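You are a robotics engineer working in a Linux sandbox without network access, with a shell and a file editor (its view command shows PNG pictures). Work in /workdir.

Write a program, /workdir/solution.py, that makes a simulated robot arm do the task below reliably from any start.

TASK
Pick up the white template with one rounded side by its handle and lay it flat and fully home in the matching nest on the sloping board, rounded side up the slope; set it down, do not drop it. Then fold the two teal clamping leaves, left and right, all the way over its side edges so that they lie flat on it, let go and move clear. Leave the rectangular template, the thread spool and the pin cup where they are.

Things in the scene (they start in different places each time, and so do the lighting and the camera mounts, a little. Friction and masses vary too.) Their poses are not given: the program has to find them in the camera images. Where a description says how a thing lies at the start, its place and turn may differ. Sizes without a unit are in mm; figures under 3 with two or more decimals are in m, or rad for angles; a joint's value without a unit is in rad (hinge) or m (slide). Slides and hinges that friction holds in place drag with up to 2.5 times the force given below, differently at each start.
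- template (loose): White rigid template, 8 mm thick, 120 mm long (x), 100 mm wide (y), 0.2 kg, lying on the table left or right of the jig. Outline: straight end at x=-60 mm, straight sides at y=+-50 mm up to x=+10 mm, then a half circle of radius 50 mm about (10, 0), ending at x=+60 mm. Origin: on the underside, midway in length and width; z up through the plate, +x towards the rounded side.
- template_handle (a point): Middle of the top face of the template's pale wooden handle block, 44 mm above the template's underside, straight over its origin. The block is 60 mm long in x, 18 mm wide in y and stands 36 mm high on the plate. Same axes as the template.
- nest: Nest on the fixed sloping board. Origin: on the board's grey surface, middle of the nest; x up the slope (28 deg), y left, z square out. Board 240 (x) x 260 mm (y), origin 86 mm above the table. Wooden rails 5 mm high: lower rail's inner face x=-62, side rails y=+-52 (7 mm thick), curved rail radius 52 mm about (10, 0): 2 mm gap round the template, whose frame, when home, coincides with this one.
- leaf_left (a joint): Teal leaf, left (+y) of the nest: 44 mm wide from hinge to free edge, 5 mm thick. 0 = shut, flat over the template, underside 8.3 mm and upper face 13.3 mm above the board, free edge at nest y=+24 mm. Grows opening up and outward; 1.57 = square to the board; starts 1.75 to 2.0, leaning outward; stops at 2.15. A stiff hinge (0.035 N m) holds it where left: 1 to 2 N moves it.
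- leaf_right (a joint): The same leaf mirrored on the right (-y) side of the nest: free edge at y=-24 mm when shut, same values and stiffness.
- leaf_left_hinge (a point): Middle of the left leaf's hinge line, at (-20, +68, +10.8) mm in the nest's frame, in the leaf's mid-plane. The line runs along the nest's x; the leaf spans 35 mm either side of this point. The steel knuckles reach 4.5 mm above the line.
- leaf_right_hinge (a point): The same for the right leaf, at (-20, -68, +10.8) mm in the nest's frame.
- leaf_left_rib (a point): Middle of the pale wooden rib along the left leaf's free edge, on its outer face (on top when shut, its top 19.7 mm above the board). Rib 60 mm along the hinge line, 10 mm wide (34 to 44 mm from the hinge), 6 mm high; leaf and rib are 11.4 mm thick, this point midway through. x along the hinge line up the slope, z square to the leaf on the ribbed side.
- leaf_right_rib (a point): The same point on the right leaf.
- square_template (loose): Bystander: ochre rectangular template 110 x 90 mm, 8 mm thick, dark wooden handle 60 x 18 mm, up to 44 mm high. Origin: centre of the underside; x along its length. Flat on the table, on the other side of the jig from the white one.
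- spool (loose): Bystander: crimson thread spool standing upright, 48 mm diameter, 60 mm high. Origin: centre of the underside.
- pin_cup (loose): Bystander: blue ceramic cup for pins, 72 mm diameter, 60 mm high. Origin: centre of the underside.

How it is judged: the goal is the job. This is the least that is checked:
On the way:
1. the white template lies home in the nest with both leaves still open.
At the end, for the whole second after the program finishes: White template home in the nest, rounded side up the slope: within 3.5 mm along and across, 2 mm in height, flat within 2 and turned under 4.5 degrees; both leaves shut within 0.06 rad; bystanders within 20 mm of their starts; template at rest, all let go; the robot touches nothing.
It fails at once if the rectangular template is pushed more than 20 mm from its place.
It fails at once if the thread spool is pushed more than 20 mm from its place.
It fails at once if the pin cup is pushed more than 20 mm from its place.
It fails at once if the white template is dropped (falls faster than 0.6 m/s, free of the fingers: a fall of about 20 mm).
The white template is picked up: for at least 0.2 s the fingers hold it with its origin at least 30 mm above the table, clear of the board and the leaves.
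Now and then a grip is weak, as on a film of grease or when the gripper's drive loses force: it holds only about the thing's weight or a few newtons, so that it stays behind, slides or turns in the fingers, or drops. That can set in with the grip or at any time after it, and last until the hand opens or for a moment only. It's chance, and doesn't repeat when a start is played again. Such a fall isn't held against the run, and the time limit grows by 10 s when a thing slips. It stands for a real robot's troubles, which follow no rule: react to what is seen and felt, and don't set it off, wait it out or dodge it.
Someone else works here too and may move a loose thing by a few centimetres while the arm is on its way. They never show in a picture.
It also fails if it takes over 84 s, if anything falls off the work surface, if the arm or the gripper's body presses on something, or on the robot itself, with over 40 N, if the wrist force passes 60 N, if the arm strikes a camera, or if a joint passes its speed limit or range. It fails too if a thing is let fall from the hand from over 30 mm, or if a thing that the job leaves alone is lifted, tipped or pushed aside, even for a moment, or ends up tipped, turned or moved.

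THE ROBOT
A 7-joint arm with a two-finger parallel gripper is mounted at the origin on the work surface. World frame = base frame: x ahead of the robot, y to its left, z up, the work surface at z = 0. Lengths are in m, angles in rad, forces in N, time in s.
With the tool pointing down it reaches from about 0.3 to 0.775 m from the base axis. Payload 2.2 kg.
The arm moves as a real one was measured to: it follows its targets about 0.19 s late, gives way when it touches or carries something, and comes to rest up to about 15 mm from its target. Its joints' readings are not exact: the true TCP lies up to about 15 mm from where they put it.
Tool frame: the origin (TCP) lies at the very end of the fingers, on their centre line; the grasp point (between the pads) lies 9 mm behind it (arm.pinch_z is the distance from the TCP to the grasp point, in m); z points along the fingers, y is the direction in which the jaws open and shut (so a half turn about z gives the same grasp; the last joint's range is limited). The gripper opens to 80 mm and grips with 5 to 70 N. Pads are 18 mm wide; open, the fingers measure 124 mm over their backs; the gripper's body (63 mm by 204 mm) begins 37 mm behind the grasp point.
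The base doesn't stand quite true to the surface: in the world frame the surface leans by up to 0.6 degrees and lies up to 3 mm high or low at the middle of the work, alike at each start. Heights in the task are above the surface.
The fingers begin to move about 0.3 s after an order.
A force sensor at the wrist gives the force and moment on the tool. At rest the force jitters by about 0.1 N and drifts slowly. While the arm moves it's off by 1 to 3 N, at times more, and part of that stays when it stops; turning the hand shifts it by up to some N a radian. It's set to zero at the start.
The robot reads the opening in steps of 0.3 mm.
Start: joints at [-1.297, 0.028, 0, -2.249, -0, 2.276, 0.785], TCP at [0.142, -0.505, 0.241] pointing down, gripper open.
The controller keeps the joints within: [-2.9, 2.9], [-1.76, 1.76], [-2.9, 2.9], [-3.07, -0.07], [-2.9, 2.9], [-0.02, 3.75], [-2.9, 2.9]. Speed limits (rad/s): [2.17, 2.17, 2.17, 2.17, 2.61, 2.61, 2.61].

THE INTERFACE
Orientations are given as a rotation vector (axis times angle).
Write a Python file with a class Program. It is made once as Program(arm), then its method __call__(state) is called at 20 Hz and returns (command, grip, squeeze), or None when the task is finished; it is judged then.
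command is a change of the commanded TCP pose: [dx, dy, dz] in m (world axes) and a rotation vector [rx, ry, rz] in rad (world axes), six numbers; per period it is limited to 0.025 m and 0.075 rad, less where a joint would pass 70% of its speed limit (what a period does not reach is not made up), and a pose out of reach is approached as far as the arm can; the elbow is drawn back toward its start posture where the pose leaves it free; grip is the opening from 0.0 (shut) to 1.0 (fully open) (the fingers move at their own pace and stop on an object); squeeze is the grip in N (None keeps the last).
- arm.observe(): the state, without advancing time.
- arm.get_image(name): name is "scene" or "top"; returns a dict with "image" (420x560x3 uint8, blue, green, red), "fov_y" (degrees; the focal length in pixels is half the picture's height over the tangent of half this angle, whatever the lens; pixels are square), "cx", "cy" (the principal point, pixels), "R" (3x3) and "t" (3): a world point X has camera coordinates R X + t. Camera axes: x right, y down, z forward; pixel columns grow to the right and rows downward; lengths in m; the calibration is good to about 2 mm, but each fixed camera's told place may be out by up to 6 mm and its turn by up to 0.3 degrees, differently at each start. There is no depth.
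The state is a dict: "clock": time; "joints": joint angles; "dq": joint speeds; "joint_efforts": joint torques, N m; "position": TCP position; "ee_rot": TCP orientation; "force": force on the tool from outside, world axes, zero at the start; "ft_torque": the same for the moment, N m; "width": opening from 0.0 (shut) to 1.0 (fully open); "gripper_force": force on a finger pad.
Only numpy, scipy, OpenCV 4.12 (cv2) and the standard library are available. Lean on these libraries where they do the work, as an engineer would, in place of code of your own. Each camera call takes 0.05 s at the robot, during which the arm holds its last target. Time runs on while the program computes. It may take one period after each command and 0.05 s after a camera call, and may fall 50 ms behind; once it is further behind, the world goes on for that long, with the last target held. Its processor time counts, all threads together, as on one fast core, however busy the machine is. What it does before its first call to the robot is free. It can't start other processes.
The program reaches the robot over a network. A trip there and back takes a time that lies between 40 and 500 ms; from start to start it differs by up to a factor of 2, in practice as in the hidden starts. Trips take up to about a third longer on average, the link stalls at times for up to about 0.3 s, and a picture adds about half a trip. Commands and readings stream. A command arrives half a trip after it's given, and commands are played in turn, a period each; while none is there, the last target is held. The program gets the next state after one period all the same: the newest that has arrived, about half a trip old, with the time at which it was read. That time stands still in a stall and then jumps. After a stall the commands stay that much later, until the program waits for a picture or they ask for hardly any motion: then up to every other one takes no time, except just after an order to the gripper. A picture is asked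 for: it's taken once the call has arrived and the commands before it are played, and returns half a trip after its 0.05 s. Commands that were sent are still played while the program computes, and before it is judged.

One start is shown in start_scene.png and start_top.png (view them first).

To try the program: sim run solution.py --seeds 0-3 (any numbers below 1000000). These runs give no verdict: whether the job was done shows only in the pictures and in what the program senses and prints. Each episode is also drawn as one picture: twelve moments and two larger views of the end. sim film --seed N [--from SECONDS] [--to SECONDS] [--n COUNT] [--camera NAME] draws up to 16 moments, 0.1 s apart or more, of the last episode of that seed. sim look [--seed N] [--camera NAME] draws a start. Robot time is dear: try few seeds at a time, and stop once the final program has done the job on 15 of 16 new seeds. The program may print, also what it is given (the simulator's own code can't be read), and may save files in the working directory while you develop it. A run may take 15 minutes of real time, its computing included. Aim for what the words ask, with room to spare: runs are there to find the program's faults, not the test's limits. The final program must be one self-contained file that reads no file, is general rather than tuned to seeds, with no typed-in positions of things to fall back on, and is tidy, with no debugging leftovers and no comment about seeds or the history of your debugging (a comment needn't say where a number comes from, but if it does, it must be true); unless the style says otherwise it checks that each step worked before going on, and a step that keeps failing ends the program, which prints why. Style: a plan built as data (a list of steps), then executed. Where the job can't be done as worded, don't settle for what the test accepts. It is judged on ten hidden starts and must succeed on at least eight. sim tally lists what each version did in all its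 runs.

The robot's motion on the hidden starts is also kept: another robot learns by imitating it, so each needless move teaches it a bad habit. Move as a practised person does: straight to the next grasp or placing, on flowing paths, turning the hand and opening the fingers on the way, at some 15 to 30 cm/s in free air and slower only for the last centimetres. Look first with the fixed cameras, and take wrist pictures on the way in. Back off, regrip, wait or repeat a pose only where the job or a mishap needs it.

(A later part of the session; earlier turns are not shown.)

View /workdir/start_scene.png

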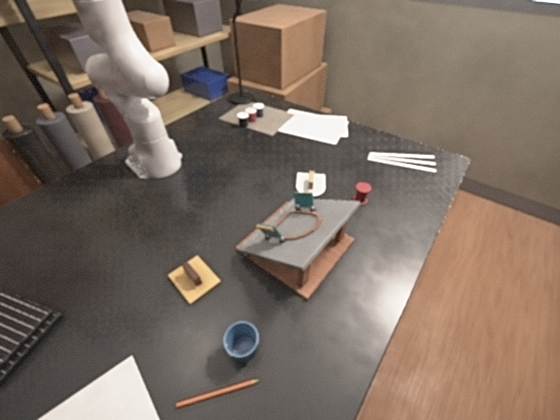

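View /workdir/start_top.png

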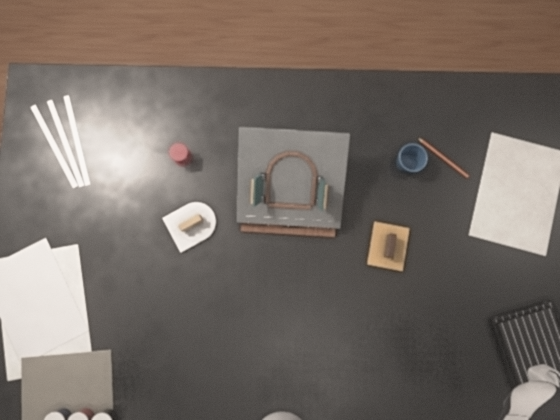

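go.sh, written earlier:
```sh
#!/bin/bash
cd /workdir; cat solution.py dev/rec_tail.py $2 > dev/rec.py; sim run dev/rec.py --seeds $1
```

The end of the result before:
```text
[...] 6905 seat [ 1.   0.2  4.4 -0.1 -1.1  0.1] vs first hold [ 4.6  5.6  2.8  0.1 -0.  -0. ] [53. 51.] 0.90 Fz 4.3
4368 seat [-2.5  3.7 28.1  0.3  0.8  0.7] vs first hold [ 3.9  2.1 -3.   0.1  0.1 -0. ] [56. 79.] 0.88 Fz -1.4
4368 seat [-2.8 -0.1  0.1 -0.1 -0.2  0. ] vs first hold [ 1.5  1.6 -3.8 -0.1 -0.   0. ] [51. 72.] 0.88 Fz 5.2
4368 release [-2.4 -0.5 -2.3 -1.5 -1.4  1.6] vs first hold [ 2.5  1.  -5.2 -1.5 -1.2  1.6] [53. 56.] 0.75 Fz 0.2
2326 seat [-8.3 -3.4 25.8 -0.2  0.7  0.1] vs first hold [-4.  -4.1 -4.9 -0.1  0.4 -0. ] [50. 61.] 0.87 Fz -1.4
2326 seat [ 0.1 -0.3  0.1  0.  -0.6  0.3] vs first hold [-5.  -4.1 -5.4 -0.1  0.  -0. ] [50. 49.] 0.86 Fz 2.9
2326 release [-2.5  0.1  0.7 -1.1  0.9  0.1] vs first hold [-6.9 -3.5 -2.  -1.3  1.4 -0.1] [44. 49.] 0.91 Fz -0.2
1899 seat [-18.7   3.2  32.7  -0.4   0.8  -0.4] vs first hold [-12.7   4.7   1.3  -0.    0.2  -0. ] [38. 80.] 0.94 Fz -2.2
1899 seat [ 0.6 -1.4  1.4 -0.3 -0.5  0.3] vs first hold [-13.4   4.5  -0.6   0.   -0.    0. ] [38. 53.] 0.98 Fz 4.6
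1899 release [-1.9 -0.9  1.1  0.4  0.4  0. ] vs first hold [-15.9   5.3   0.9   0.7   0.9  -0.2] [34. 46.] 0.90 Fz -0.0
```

```bash
cd /workdir && cat -n solution.py | sed -n 1,560p
```

```bash
cd /workdir && cat -n solution.py | sed -n '561,$p'; cat dev/go.sh dev/rec_tail.py
```

```text
     1	"""Lay the white template in its nest and fold both clamping leaves over it.
     2	
     3	The jig and the template are found by fitting their known outlines to the two fixed cameras.
     4	The cameras are registered on the jig, so the template is measured against the nest itself
     5	and the errors of the camera mounts and of the joint readings drop out of the placing.
     6	The job is the list PLAN at the end of the file, which Program executes.
     7	"""
     8	from collections import Counter, deque, namedtuple
     9	from itertools import product
    10	
    11	import cv2
    12	import numpy as np
    13	from numpy.linalg import inv, norm
    14	from scipy.ndimage import convolve1d
    15	from scipy.spatial.transform import Rotation, Slerp
    16	
    17	cv2.setNumThreads(1)
    18	
    19	MM = 1e-3
    20	DEG = np.pi / 180
    21	PERIOD = 0.05
    22	CAMERAS = ("top", "scene")
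    23	EXPOSURE_AGE = 0.04     # s by which a picture is older than the state read right after it
    24	LEFT, RIGHT = 1, -1
    25	
    26	SLOPE = 28 * DEG
    27	NEST_HEIGHT = 86 * MM
    28	HANDLE_WIDTH = 18 * MM
    29	FULL_OPENING = 80 * MM
    30	TEMPLATE_WEIGHT = 2.0   # N
    31	SQUEEZE = 45.0          # N
    32	LIGHT_SQUEEZE = 8.0     # N
    33	
    34	# The arm's modified Denavit-Hartenberg parameters: a, d (m) and alpha (degrees).
    35	LINKS = [(0, .333, 0), (0, 0, -90), (0, .316, 90), (.0825, 0, 90), (-.0825, .384, -90), (0, 0, 90), (.088, 0, 90)]
    36	
    37	FAST, BRISK, GENTLE, CREEP = 0.27, 0.16, 0.08, 0.022    # m/s
    38	TURN_RATE = 0.8                                         # rad/s, of the hand
    39	JOINT_RATE = 0.9                                        # rad/s, at which a path is slowed down
    40	# Square to the board and high above it, the arm is close to a singularity; a more upright hand is not.
    41	UPRIGHT = 15 * DEG
    42	
    43	
    44	# ---------------------------------------------------------------- geometry
    45	
    46	def rot(v):
    47	    return cv2.Rodrigues(np.asarray(v, float))[0]
    48	
    49	
    50	def rotvec(R):
    51	    return Rotation.from_matrix(R).as_rotvec()
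    52	
    53	
    54	def pose(p=(0, 0, 0), R=None):
    55	    T = np.eye(4)
    56	    T[:3, 3] = p
    57	    if R is not None:
    58	        T[:3, :3] = R
    59	    return T
    60	
    61	
    62	def shift(x=0, y=0, z=0):
    63	    """A translation given in mm."""
    64	    return pose(np.array([x, y, z]) * MM)
    65	
    66	
    67	def apply(T, X):
    68	    return np.asarray(X) @ T[:3, :3].T + T[:3, 3]
    69	
    70	
    71	def nudged(T, d):
    72	    """T moved by d = (translation, rotation vector), given in T's own axes."""
    73	    return T @ pose(d[:3], rot(d[3:]))
    74	
    75	
    76	def twist(A, B):
    77	    """The d for which nudged(A, d) is B."""
    78	    D = inv(A) @ B
    79	    return np.r_[D[:3, 3], rotvec(D[:3, :3])]
    80	
    81	
    82	def displaced(T, d):
    83	    """T moved by d = (translation, rotation vector), given in world axes."""
    84	    return pose(T[:3, 3] + d[:3], rot(d[3:]) @ T[:3, :3])
    85	
    86	
    87	def difference(A, B):
    88	    """The d for which displaced(A, d) is B."""
    89	    return np.r_[B[:3, 3] - A[:3, 3], rotvec(B[:3, :3] @ A[:3, :3].T)]
    90	
    91	
    92	def at_height(T, z):
    93	    return pose((T[0, 3], T[1, 3], z), T[:3, :3])
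    94	
    95	
    96	def box(lo, hi, T=np.eye(4)):
    97	    """A box between two corners given in mm in the frame T, as (centre pose, half sizes)."""
    98	    lo, hi = np.minimum(lo, hi) * MM, np.maximum(lo, hi) * MM
    99	    return T @ pose((lo + hi) / 2), (hi - lo) / 2
   100	
   101	
   102	def clearance(X, boxes):
   103	    """Least signed distance to the boxes of each set of points X[..., :, 3]."""
   104	    least = np.inf
   105	    for T, half in boxes:
   106	        d = abs((X - T[:3, 3]) @ T[:3, :3]) - half
   107	        least = np.minimum(least, (norm(np.maximum(d, 0), axis=-1) + np.minimum(d.max(-1), 0)).min(-1))
   108	    return least
   109	
   110	
   111	def hidden(X, eye, boxes):
   112	    """Which of the points X the boxes hide from the eye."""
   113	    out = np.zeros(len(X), bool)
   114	    for T, half in boxes:
   115	        start, ray = (X - T[:3, 3]) @ T[:3, :3], (eye - X) @ T[:3, :3] + 1e-12
   116	        a, b = (-half - start) / ray, (half - start) / ray
   117	        out |= np.maximum(a, b).min(1) > np.maximum(np.minimum(a, b).max(1), 0)
   118	    return out
   119	
   120	
   121	def apply_all(Ts, P):
   122	    return P @ Ts[:, :3, :3].transpose(0, 2, 1) + Ts[:, None, :3, 3]
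   123	
   124	
   125	def grid(xs, ys, zs):
   126	    return np.array(list(product(xs, ys, zs))) * MM
   127	
   128	
   129	# ---------------------------------------------------------------- shapes
   130	
   131	def line(a, b, step):
   132	    """Points (m) and tangents along a line given in mm."""
   133	    a, b = np.array(a, float), np.array(b, float)
   134	    n = max(1, round(norm(b - a) / step))
   135	    return (a + (np.arange(n)[:, None] + .5) / n * (b - a)) * MM, np.tile((b - a) / norm(b - a), (n, 1))
   136	
   137	
   138	def join(parts):
   139	    return tuple(np.vstack(x) for x in zip(*parts))
   140	
   141	
   142	def polygon(corners, step):
   143	    return join([line(a, b, step) for a, b in zip(corners, np.roll(corners, -1, 0))])
   144	
   145	
   146	def d_shape(grow, z, step=4):
   147	    """The template's outline, anticlockwise, grown by so many mm."""
   148	    r, back = 50 + grow, -60 - grow
   149	    a = np.linspace(-np.pi / 2, np.pi / 2, int(np.pi * r / step))
   150	    arc = np.c_[10 + r * np.cos(a), r * np.sin(a), z + 0 * a] * MM, np.c_[-np.sin(a), np.cos(a), 0 * a]
   151	    return join([line((back + 4, -r, z), (8, -r, z), step), arc, line((8, r, z), (back + 4, r, z), step),
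   152	                 line((back, r - 4, z), (back, 4 - r, z), step)])
   153	
   154	
   155	def outward(tangents):
   156	    return np.cross(tangents, (0, 0, 1))
   157	
   158	
   159	def silhouette(corners, eye):
   160	    """Outline of a convex body (corners in mm), anticlockwise as seen from the eye."""
   161	    rays = corners - eye / MM
   162	    ahead = rays.mean(0) / norm(rays.mean(0))
   163	    across = np.cross(ahead, np.eye(3)[abs(ahead).argmin()])
   164	    flat = 1e3 * np.c_[rays @ across, rays @ np.cross(ahead, across)] / (rays @ ahead)[:, None]
   165	    return polygon(corners[cv2.convexHull(flat.astype(np.float32), clockwise=True, returnPoints=False)[:, 0]], 5)
   166	
   167	
   168	PLATE = d_shape(0, 8)
   169	HANDLE = grid((-29, 29), (-8, 8), (9, 43)) / MM
   170	RAIL = d_shape(5.5, 2.5)
   171	BOARD = polygon([(-120, -130, 0), (120, -130, 0), (120, 130, 0), (-120, 130, 0)], 8)
   172	HAND = np.vstack([grid((-31, 0, 31), np.linspace(-102, 102, 13), (-46,)), grid((-31, 31), (-102, 102), (-80,))])
   173	FINGERTIPS = grid((0,), (-50, 0, 50), (0,))
   174	TOOL_DOWN = rot((np.pi, 0, 0))
   175	FLANGE_TO_TOOL = pose((0, 0, .2192), rot((0, 0, -np.pi / 4)))
   176	
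   177	
   178	def nest_pose(x, y, yaw):
   179	    return pose((x, y, NEST_HEIGHT), rot((0, 0, yaw)) @ rot((0, -SLOPE, 0)))
   180	
   181	
   182	def leaf_pose(nest, side, angle):
   183	    return nest @ pose(np.array([-20, side * 68, 10.8]) * MM, rot((-side * angle, 0, 0)))
   184	
   185	
   186	def leaf_box(nest, side, angle, pad=0):
   187	    return box((-35 - pad, side * (4 + pad), -2.5 - pad), (35 + pad, -side * (44 + pad), 9 + pad),
   188	               leaf_pose(nest, side, angle))
   189	
   190	
   191	def link_frames(joints):
   192	    frames = [np.eye(4)]
   193	    for (a, d, alpha), q in zip(LINKS, joints):
   194	        frames.append(frames[-1] @ pose((a, 0, 0), rot((alpha * DEG, 0, 0))) @ pose((0, 0, d), rot((0, 0, q))))
   195	    return np.array(frames[1:])
   196	
   197	
   198	def kinematics(joints):
   199	    """The tool's pose and its Jacobian."""
   200	    frames = link_frames(joints)
   201	    tool, axes = frames[-1] @ FLANGE_TO_TOOL, frames[:, :3, 2]
   202	    return tool, np.c_[np.cross(axes, tool[:3, 3] - frames[:, :3, 3]), axes].T
   203	
   204	
   205	def joint_step(J, d):
   206	    return J.T @ np.linalg.solve(J @ J.T + 1e-4 * np.eye(6), d)
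   207	
   208	
   209	def joints_for(T, joints, rounds=2):
   210	    """Joint angles close to the given ones that put the tool at T."""
   211	    for _ in range(rounds):
   212	        tool, J = kinematics(joints)
   213	        step = joint_step(J, difference(tool, T))
   214	        joints = joints + step / max(1, abs(step).max() / .4)
   215	    return joints
   216	
   217	
   218	def azimuth(T):
   219	    return np.arctan2(T[1, 3], T[0, 3])
   220	
   221	
   222	def wrist_turn(T):
   223	    """Turn of a frame's x axis about the vertical, counted from the middle of the last joint's range."""
   224	    return (np.arctan2(T[1, 0], T[0, 0]) - azimuth(T) - np.pi / 4 + np.pi) % (2 * np.pi) - np.pi
   225	
   226	
   227	def arm_boxes(tool, joints):
   228	    """Rough hull of the hand, wrist and forearm, for telling what they hide."""
   229	    forearm, wrist = link_frames(joints)[4:6]
   230	    return [box((-26, -108, -135), (26, 108, -42), tool), box((-50, -50, -314), (50, 50, -100), tool),
   231	            box((-52, -55, -50), (88, 55, 90), wrist), box((-60, -60, -450), (70, 130, 58), forearm)]
   232	
   233	
   234	# ---------------------------------------------------------------- vision
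   235	
   236	class View:
   237	    """One picture with its camera pose and its brightness and colour maps."""
   238	
   239	    def __init__(self, shot, correction):
   240	        self.f = shot["image"].shape[0] / 2 / np.tan(shot["fov_y"] * DEG / 2)
   241	        self.centre = np.array([shot["cx"], shot["cy"]])
   242	        self.told = inv(pose(shot["t"], shot["R"]))
   243	        self.pose = nudged(self.told, correction)
   244	        b, g, r = cv2.split(cv2.GaussianBlur(shot["image"].astype(np.float32), (5, 5), .6))
   245	        grey = (b + g + r) / 3
   246	        gain = 255 / (grey + 60)
   247	        self.maps = {"grey": grey, "warm": gain * (r - b), "teal": gain * (g - r)}
   248	
   249	    @property
   250	    def eye(self):
   251	        return self.pose[:3, 3]
   252	
   253	    def project(self, X):
   254	        p = (X - self.eye) @ self.pose[:3, :3]
   255	        return self.centre + self.f * p[..., :2] / p[..., 2:]
   256	
   257	    def on_plane(self, uv, plane):
   258	        """Where the ray through a pixel meets the xy plane of a frame."""
   259	        ray = self.pose[:3, :3] @ np.r_[(uv - self.centre) / self.f, 1]
   260	        return self.eye + ray * ((plane[:3, 3] - self.eye) @ plane[:3, 2]) / (ray @ plane[:3, 2])
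   261	
   262	    def pixels(self, channel, uv):
   263	        return cv2.remap(self.maps[channel], uv.astype(np.float32), None, cv2.INTER_LINEAR,
   264	                         borderMode=cv2.BORDER_REPLICATE)
   265	
   266	    def sample(self, channel, X):
   267	        return self.pixels(channel, self.project(X))
   268	
   269	
   270	# Model points with their tangents, the map they show in, whether as a "step" (higher on the left)
   271	# or as a "ridge", how many pixels each may be out, by how many a bright edge spreads outward, and the
   272	# height of a wall below the edge that may be lit as brightly as the top.
   273	Feature = namedtuple("Feature", "points tangents channel kind noise bloom wall", defaults=[0, 0])
   274	# A fitted pose, how many model points each camera bears out, and their share of all that should show.
   275	Fit = namedtuple("Fit", "pose matched share")
   276	NOT_FOUND = Fit(None, np.zeros(len(CAMERAS)), 0)
   277	CAMERA_SD = np.r_[[3.5 * MM] * 3, [.18 * DEG] * 3]
   278	LEAST_CONTRAST = 4.5
   279	SWUNG = 8 * DEG     # the least turn of the template in the fingers that the cameras tell reliably
   280	
   281	
   282	def match(view, feature, T, reach):
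   283	    """Search across the projected feature; returns points, normals, offsets (pixels) and weights."""
   284	    X = apply(T, feature.points)
   285	    uv = view.project(X)
   286	    along = view.project(X + MM * feature.tangents @ T[:3, :3].T) - uv
   287	    along /= norm(along, axis=1, keepdims=True) + 1e-12
   288	    normal = np.c_[-along[:, 1], along[:, 0]]
   289	    wall = np.maximum(((view.project(X - feature.wall * T[:3, 2]) - uv) * normal).sum(1), 0)
   290	    s = np.arange(-reach - 3.5, reach + 3.6, .5)
   291	    probe = uv[:, None] + (s + wall[:, None] / 2)[..., None] * normal[:, None]
   292	    profile = sum(view.pixels(feature.channel, probe + k * along[:, None]) for k in (-.7, .7)) / 2
   293	    if feature.kind == "ridge":
   294	        response = profile[:, 6:-6] - (profile[:, :-12] + profile[:, 12:]) / 2
   295	    else:
   296	        response = profile[:, 5:-7] - profile[:, 7:-5]
   297	    s = s[7:-7]
   298	    a, b, c = response[:, :-2], response[:, 1:-1], response[:, 2:]
   299	    score = np.where((b >= a) & (b > c), b, 0) * np.exp(-.5 * (s / reach) ** 2)
   300	    best = np.arange(len(X)), score.argmax(1)
   301	    a, b, c, found = a[best], b[best], c[best], score[best] > LEAST_CONTRAST
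   302	    offset = s[best[1]] + .25 * (a - c) / np.minimum(a - 2 * b + c, -1e-6) + wall / 2 - feature.bloom
   303	    offset -= .85 * np.clip(offset, 0, wall)
   304	    return X, normal, found * offset, found * np.minimum(b / (3 * LEAST_CONTRAST), 1) / feature.noise ** 2
   305	
   306	
   307	def sensitivity(view, X, normal, T):
   308	    """Pixels by which the points move along their normals per unit twist of the frame T."""
   309	    p = (X - view.eye) @ view.pose[:3, :3]
   310	    g = np.c_[normal, -(normal * p[:, :2]).sum(1) / p[:, 2]] * view.f / p[:, 2:]
   311	    g = g @ view.pose[:3, :3].T @ T[:3, :3]
   312	    return np.c_[g, np.cross((X - T[:3, 3]) @ T[:3, :3], g)]
   313	
   314	
   315	def fit(views, model, guess, sd_mm, sd_deg, reaches, register=False):
   316	    """Robust fit of a body's pose to the pictures; with register, of the cameras' poses as well."""
   317	    n = 6 + 6 * len(views) * register
   318	    prior = np.r_[np.multiply(sd_mm, MM), np.multiply(sd_deg, DEG), np.tile(CAMERA_SD, len(views))][:n] ** -2.
   319	    T = guess
   320	    for reach in reaches:
   321	        J, offsets, weights, cameras = [np.zeros((0, n))], [[]], [[]], []
   322	        for k, view in enumerate(views):
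   323	            for feature in model(view, T):
   324	                if len(feature.points):
   325	                    X, normal, offset, weight = match(view, feature, T, reach)
   326	                    J.append(np.zeros((len(X), n)))
   327	                    J[-1][:, :6] = sensitivity(view, X, normal, T)
   328	                    if register:
   329	                        J[-1][:, 6 + 6 * k:12 + 6 * k] = -sensitivity(view, X, normal, view.pose)
   330	                    offsets.append(offset)
   331	                    weights.append(weight)
   332	                    cameras += [k] * len(X)
   333	        J, offsets, weights = np.vstack(J), np.concatenate(offsets), np.concatenate(weights)
   334	        pull = np.concatenate([twist(T, guess)] + [twist(v.pose, v.told) for v in views])[:n]
   335	        d = np.zeros(n)
   336	        for scale in np.geomspace(1.5 * reach, max(.9, reach / 3), 5):
   337	            w = weights / (1 + ((offsets - J @ d) / scale) ** 2) ** 2
   338	            d = np.linalg.solve(J.T @ (J * w[:, None]) + np.diag(prior), J.T @ (w * offsets) + prior * pull)
   339	        T = nudged(T, d[:6])
   340	        for k, view in enumerate(views if register else ()):
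   341	            view.pose = nudged(view.pose, d[6 + 6 * k:12 + 6 * k])
   342	    agree = (weights > 0) & (abs(offsets - J @ d) < 1)
   343	    return Fit(T, np.bincount(np.array(cameras, int), agree, len(views)), agree.sum() / max(len(agree), 1))
   344	
   345	
   346	def jig_model(view, T):
   347	    """The curved and the lower rail, and those edges of the board that stand out by themselves."""
   348	    eye = apply(inv(T), view.eye)
   349	    leaves = [leaf_box(np.eye(4), side, 1.87, 6) for side in (LEFT, RIGHT)]
   350	    P, t = RAIL
   351	    keep = ~hidden(P, eye, leaves) & ((P[:, 0] > 22 * MM) | (abs(P[:, 1]) < 45 * MM))
   352	    yield Feature(P[keep], t[keep], "warm", "ridge", .7)
   353	    P, t = BOARD
   354	    sight = (eye - P) / norm(eye - P, axis=1, keepdims=True)
   355	    keep = ~hidden(P, eye, leaves) & ((sight * outward(t))[:, 0] < .12) & ((P[:, 0] > -119 * MM) | (sight[:, 2] > .8))
   356	    yield Feature(P[keep], t[keep], "grey", "step", .7)
   357	
   358	
   359	def template_model(blockers):
   360	    """The plate's upper edge, less sure where its side wall shows, and the handle's outline.
   361	
   362	    The white plate spreads more in a slanting view than seen from above.
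   363	    """
   364	    def model(view, T):
   365	        eye = apply(inv(T), view.eye)
   366	        P, t = PLATE
   367	        seen = ~hidden(apply(T, P), view.eye, blockers + [box((-33, -12, 8), (33, 12, 47), T)])
   368	        wall = ((eye - P) * outward(t)).sum(1) > .15 * eye[2]
   369	        yield Feature(P[seen & ~wall], t[seen & ~wall], "grey", "step", .4, .1 if eye[2] > .7 * norm(eye) else .4)
   370	        yield Feature(P[seen & wall], t[seen & wall], "grey", "step", .8, .4, 8 * MM)
   371	        P, t = silhouette(HANDLE, eye)
   372	        seen = ~hidden(apply(T, P), view.eye, blockers)
   373	        yield Feature(P[seen], t[seen], "warm", "step", 1.8)
   374	    return model
   375	
   376	
   377	def template_score(views, Ts, blockers=()):
   378	    """How well each of the poses Ts shows a bright, untinted plate with a wooden handle (1 at best)."""
   379	    rim, out = PLATE[0][::3], outward(PLATE[1][::3])
   380	    spine = line((-28, 0, 36), (28, 0, 36), 7)[0]
   381	    total, count = 0, 0
   382	    for view in views:
   383	        mid = Ts[len(Ts) // 2]
   384	        seen = ~hidden(apply(mid, rim), view.eye, blockers)
   385	        spine_seen = ~hidden(apply(mid, spine), view.eye, blockers)
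   386	        inside, outside = apply_all(Ts, rim - 7 * MM * out), apply_all(Ts, rim + 9 * MM * out)
   387	        step = np.clip(view.sample("grey", inside) - view.sample("grey", outside), -30, 30) / 30
   388	        tint = view.sample("warm", inside)
   389	        wood = np.clip(view.sample("warm", apply_all(Ts, spine)) - np.median(tint, 1, keepdims=True), 0, 30) / 30
   390	        total += (step - np.clip(tint - 30, 0, 30) / 20) @ seen + 3 * wood @ spine_seen
   391	        count += seen.sum() + 3 * spine_seen.sum()
   392	    return total / max(count, 20)
   393	
   394	
   395	def blobs(mask, least, most):
   396	    n, _, stats, centres = cv2.connectedComponentsWithStats(mask.astype(np.uint8))
   397	    return [centres[k] for k in range(1, n) if least <= stats[k, cv2.CC_STAT_AREA] <= most]
   398	
   399	
   400	def in_reach(p):
   401	    return .28 < np.hypot(p[0], p[1]) < .85 and p[0] > .2
   402	
   403	
   404	def find_jig(views):
   405	    """Find the ring of rails in a plan view, then fit the jig and register both cameras on it."""
   406	    cell, half = 3 * MM, 27
   407	    area = np.mgrid[.25:.9:cell, -.55:.55:cell, NEST_HEIGHT:NEST_HEIGHT + 1][..., 0].transpose(1, 2, 0)
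   408	    warm = views[0].sample("warm", area)
   409	    warm = np.clip(warm - np.median(warm), 0, 30)
   410	    warm[::2, ::2] += 3     # some texture everywhere, or blank areas would correlate with anything
   411	    found = []
   412	    for yaw in np.arange(-45, 46, 5) * DEG:
   413	        ring = np.zeros((2 * half + 1,) * 2, np.float32)
   414	        outline = (RAIL[0] @ rot((0, 0, yaw)).T)[:, 1::-1] / cell + half
   415	        cv2.polylines(ring, [outline.round().astype(np.int32)], True, 1., 2)
   416	        scores = cv2.matchTemplate(warm, cv2.GaussianBlur(ring, (0, 0), 1), cv2.TM_CCOEFF_NORMED)
   417	        _, score, _, (j, i) = cv2.minMaxLoc(scores)
   418	        found.append((score, *area[i + half, j + half, :2], yaw))
   419	    T = fit(views[:1], jig_model, nest_pose(*max(found)[1:]), (50, 50, 20), (.3, .3, 10), (6, 4, 3)).pose
   420	    x, y, _ = views[0].on_plane(views[0].project(T[:3, 3]), pose((0, 0, NEST_HEIGHT)))
   421	    T = nest_pose(x, y, np.arctan2(-T[0, 1], T[1, 1]))
   422	    return fit(views, jig_model, T, (6, 10, 3), (.4, .4, 6), (6, 4, 2, 2), register=True)
   423	
   424	
   425	def find_bystanders(top):
   426	    """Boxes round the crimson spool and the blue cup."""
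   427	    found = []
   428	    for mask, radius in ((top.maps["teal"] < -75, 24), (top.maps["warm"] < -18, 36)):
   429	        for uv in blobs(cv2.morphologyEx(mask.astype(np.uint8), cv2.MORPH_OPEN, np.ones((7, 7))), 120, 1300):
   430	            p = top.on_plane(uv, shift(z=40))
   431	            if in_reach(p):
   432	                found.append(box((-radius, -radius, 0), (radius, radius, 60), pose((p[0], p[1], 0))))
   433	    return found
   434	
   435	
   436	def find_template(views, nest, blockers):
   437	    """Try every wooden spot as the handle of a template lying on the table or on the board."""
   438	    top = views[0]
   439	    turns = np.array([pose(R=rot((0, 0, a))) for a in np.arange(0, 360, 6) * DEG])
   440	    guesses = []
   441	    for uv in blobs(cv2.morphologyEx(top.maps["warm"], cv2.MORPH_TOPHAT, np.ones((19, 19))) > 20, 50, 500):
   442	        for ground in (np.eye(4), nest @ shift(z=4)):
   443	            p = top.on_plane(uv, ground @ shift(z=32)) - 32 * MM * ground[:3, 2]
   444	            if in_reach(p) and (ground[2, 3] == 0 or abs(apply(inv(nest), p)).max() < .15):
   445	                Ts = pose(p, ground[:3, :3]) @ turns
   446	                scores = template_score([top], Ts)
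   447	                guesses.append((scores.max(), Ts[scores.argmax()]))
   448	    fits = []
   449	    for score, T in sorted(guesses, key=lambda g: -g[0])[:3]:
   450	        if score > .55:
   451	            fits.append(settle_template(views, T, blockers))
   452	    return max(fits, key=lambda f: f.share, default=NOT_FOUND)
   453	
   454	
   455	def on_table(T):
   456	    return T[2, 3] < 12 * MM and T[2, 2] > np.cos(3 * DEG)
   457	
   458	
   459	def settle_template(views, guess, blockers, height_sd=3.):
   460	    """Fit a loose template: flat on the table if that explains the pictures, else in any attitude."""
   461	    model = template_model(blockers)
   462	    flat = NOT_FOUND
   463	    if on_table(guess):
   464	        flat = fit(views, model, guess, (20, 20, height_sd), (.3, .3, 10), (5, 3, 2))
   465	        if flat.share > .7:
   466	            return flat
   467	    free = fit(views, model, guess, (20, 20, 20), (12, 12, 12), (8, 6, 4, 3, 2))
   468	    return free if free.share > flat.share + .15 and free.matched.min() >= 15 else flat
   469	
   470	
   471	def track_template(views, last, blockers):
   472	    """Find a loose template again within some centimetres of where it lay."""
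   473	    near = settle_template(views, last, blockers, .5)
   474	    if near.share > .7 and (on_table(near.pose) or not on_table(last)):
   475	        return near
   476	    steps = np.arange(-63, 64, 7)
   477	    places = np.array([shift(x, y) for x in steps for y in steps])
   478	    turns = np.array([pose(R=rot((0, 0, a))) for a in np.arange(-30, 31, 10) * DEG])
   479	    Ts = last @ (places[:, None] @ turns).reshape(-1, 4, 4)
   480	    far = settle_template(views, Ts[template_score(views, Ts, blockers).argmax()], blockers, .5)
   481	    return max(near, far, key=lambda f: f.share)
   482	
   483	
   484	def find_held(views, expected, blockers):
   485	    """Fit the template in the fingers; returns the fit and whether it has swung about the pads."""
   486	    model = template_model(blockers)
   487	    firm = fit(views, model, expected, (10, 10, 10), (.2, .2, .1), (6, 4, 2, 2))
   488	    if firm.share > .8:
   489	        return firm, False
   490	    swings = np.array([shift(z=34) @ pose(R=rot((0, a, 0))) @ shift(z=-34) for a in np.arange(-10, 36, 5) * DEG])
   491	    slides = np.array([shift(x, y, z) for x in range(-18, 13, 6) for y in (-5, 0, 5) for z in range(-18, 7, 6)])
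   492	    Ts = expected @ (slides[:, None] @ swings).reshape(-1, 4, 4)
   493	    loose = fit(views, model, Ts[template_score(views, Ts, blockers).argmax()], (10, 10, 10), (1, 8, 1), (5, 4, 2, 2))
   494	    if loose.share > firm.share + .08 and abs(twist(expected, loose.pose)[4]) > SWUNG:
   495	        return loose, True
   496	    slid = fit(views, model, pose(loose.pose[:3, 3], expected[:3, :3]), (10, 10, 10), (.2, .2, .1), (4, 2, 2))
   497	    return (slid if slid.share > firm.share + .08 else firm), False
   498	
   499	
   500	def leaf_model(side, blockers):
   501	    """The rib, and the leaf's end toward the top of the slope."""
   502	    features = [Feature(*line((-26, -side * 39, 6.2), (26, -side * 39, 6.2), 4), "warm", "ridge", .7),
   503	                Feature(*line((35, -side * 27 - 9, 1), (35, -side * 27 + 9, 1), 2), "teal", "step", .5)]
   504	
   505	    def model(view, T):
   506	        for feature in features:
   507	            seen = ~hidden(apply(T, feature.points), view.eye, blockers)
   508	            yield feature._replace(points=feature.points[seen], tangents=feature.tangents[seen])
   509	    return model
   510	
   511	
   512	def leaf_angle(views, nest, side, arm):
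   513	    """The angle at which a teal face and a wooden rib show best, refined in the slanting view."""
   514	    blockers = arm + [box((-36, -15, 8), (36, 15, 51), nest)]
   515	    angles = np.arange(0, 2.2, .05)
   516	    Ts = np.array([leaf_pose(nest, side, a) for a in angles])
   517	    along = np.arange(-24, 25, 8)
   518	    face, rib = grid(along, (-side * 14, -side * 24), (0,)), grid(along, (-side * 39,), (6.5,))
   519	    score = np.zeros(len(angles))
   520	    for view in views:
   521	        for P, channel, weight in ((face, "teal", 2), (rib, "warm", 1)):
   522	            X = apply_all(Ts, P)
   523	            seen = ~hidden(X.reshape(-1, 3), view.eye, arm).reshape(X.shape[:2])
   524	            level = view.sample(channel, X) - np.median(view.maps[channel][::8, ::8])
   525	            score += weight * (np.clip(level, 0, 60) * seen).mean(1)
   526	    T = fit(views[1:], leaf_model(side, blockers), Ts[score.argmax()], (.3, .3, .3), (15, .05, .05), (3, 2, 2)).pose
   527	    return -side * twist(nest, T)[3]
   528	
   529	
   530	# ---------------------------------------------------------------- motion
   531	
   532	def timed_path(start, legs, rounding):
   533	    """Poses, one per period, through legs = [(pose, speed), ...], rounded off over so many seconds."""
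   534	    Ts = np.array([start] + [T for T, _ in legs])
   535	    turns = Rotation.from_matrix(Ts[:, :3, :3])
   536	    spans = np.maximum(norm(np.diff(Ts[:, :3, 3], axis=0), axis=1) / [speed for _, speed in legs],
   537	                       (turns[1:] * turns[:-1].inv()).magnitude() / TURN_RATE)
   538	    knots = np.r_[0, np.cumsum(spans + 1e-4)]
   539	    half = round(rounding / PERIOD / 2)
   540	    t = np.clip(np.arange(1 - half, knots[-1] / PERIOD + half + 1) * PERIOD, 0, knots[-1])
   541	    samples = np.c_[np.transpose([np.interp(t, knots, c) for c in Ts[:, :3, 3].T]),
   542	                    Slerp(knots, turns)(t).as_matrix().reshape(-1, 9)]
   543	    window = np.hanning(2 * half + 3)[1:-1]
   544	    samples = convolve1d(samples, window / window.sum(), axis=0, mode="nearest")
   545	    Rs = Rotation.from_matrix(samples[:, 3:].reshape(-1, 3, 3)).as_matrix()
   546	    return [pose(p, R) for p, R in zip(samples[:, :3], Rs)]
   547	
   548	
   549	class Servo:
   550	    """Turns wanted poses into commands, leading them by what joint friction and the load hold back.
   551	
   552	    What that model misses is trimmed away by slow feedback on the pose that the arm reports.
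   553	    """
   554	    TOOL_STIFFNESS = np.r_[[270.] * 3, [9.] * 3]                # N/m, N m/rad
   555	    JOINT_STIFFNESS = 10.                                       # N m/rad
   556	    FRICTION = np.array([.22, .46, 0, .55, .28, .44, .22])      # N m
   557	    REVERSAL = .006         # rad over which a joint's friction builds up
   558	    GAIN = 1.5              # 1/s
   559	    DIRECT = .25            # share of the error that is answered at once
   560	    LAG = (5, 9)            # periods between a command and the reading that shows it
```

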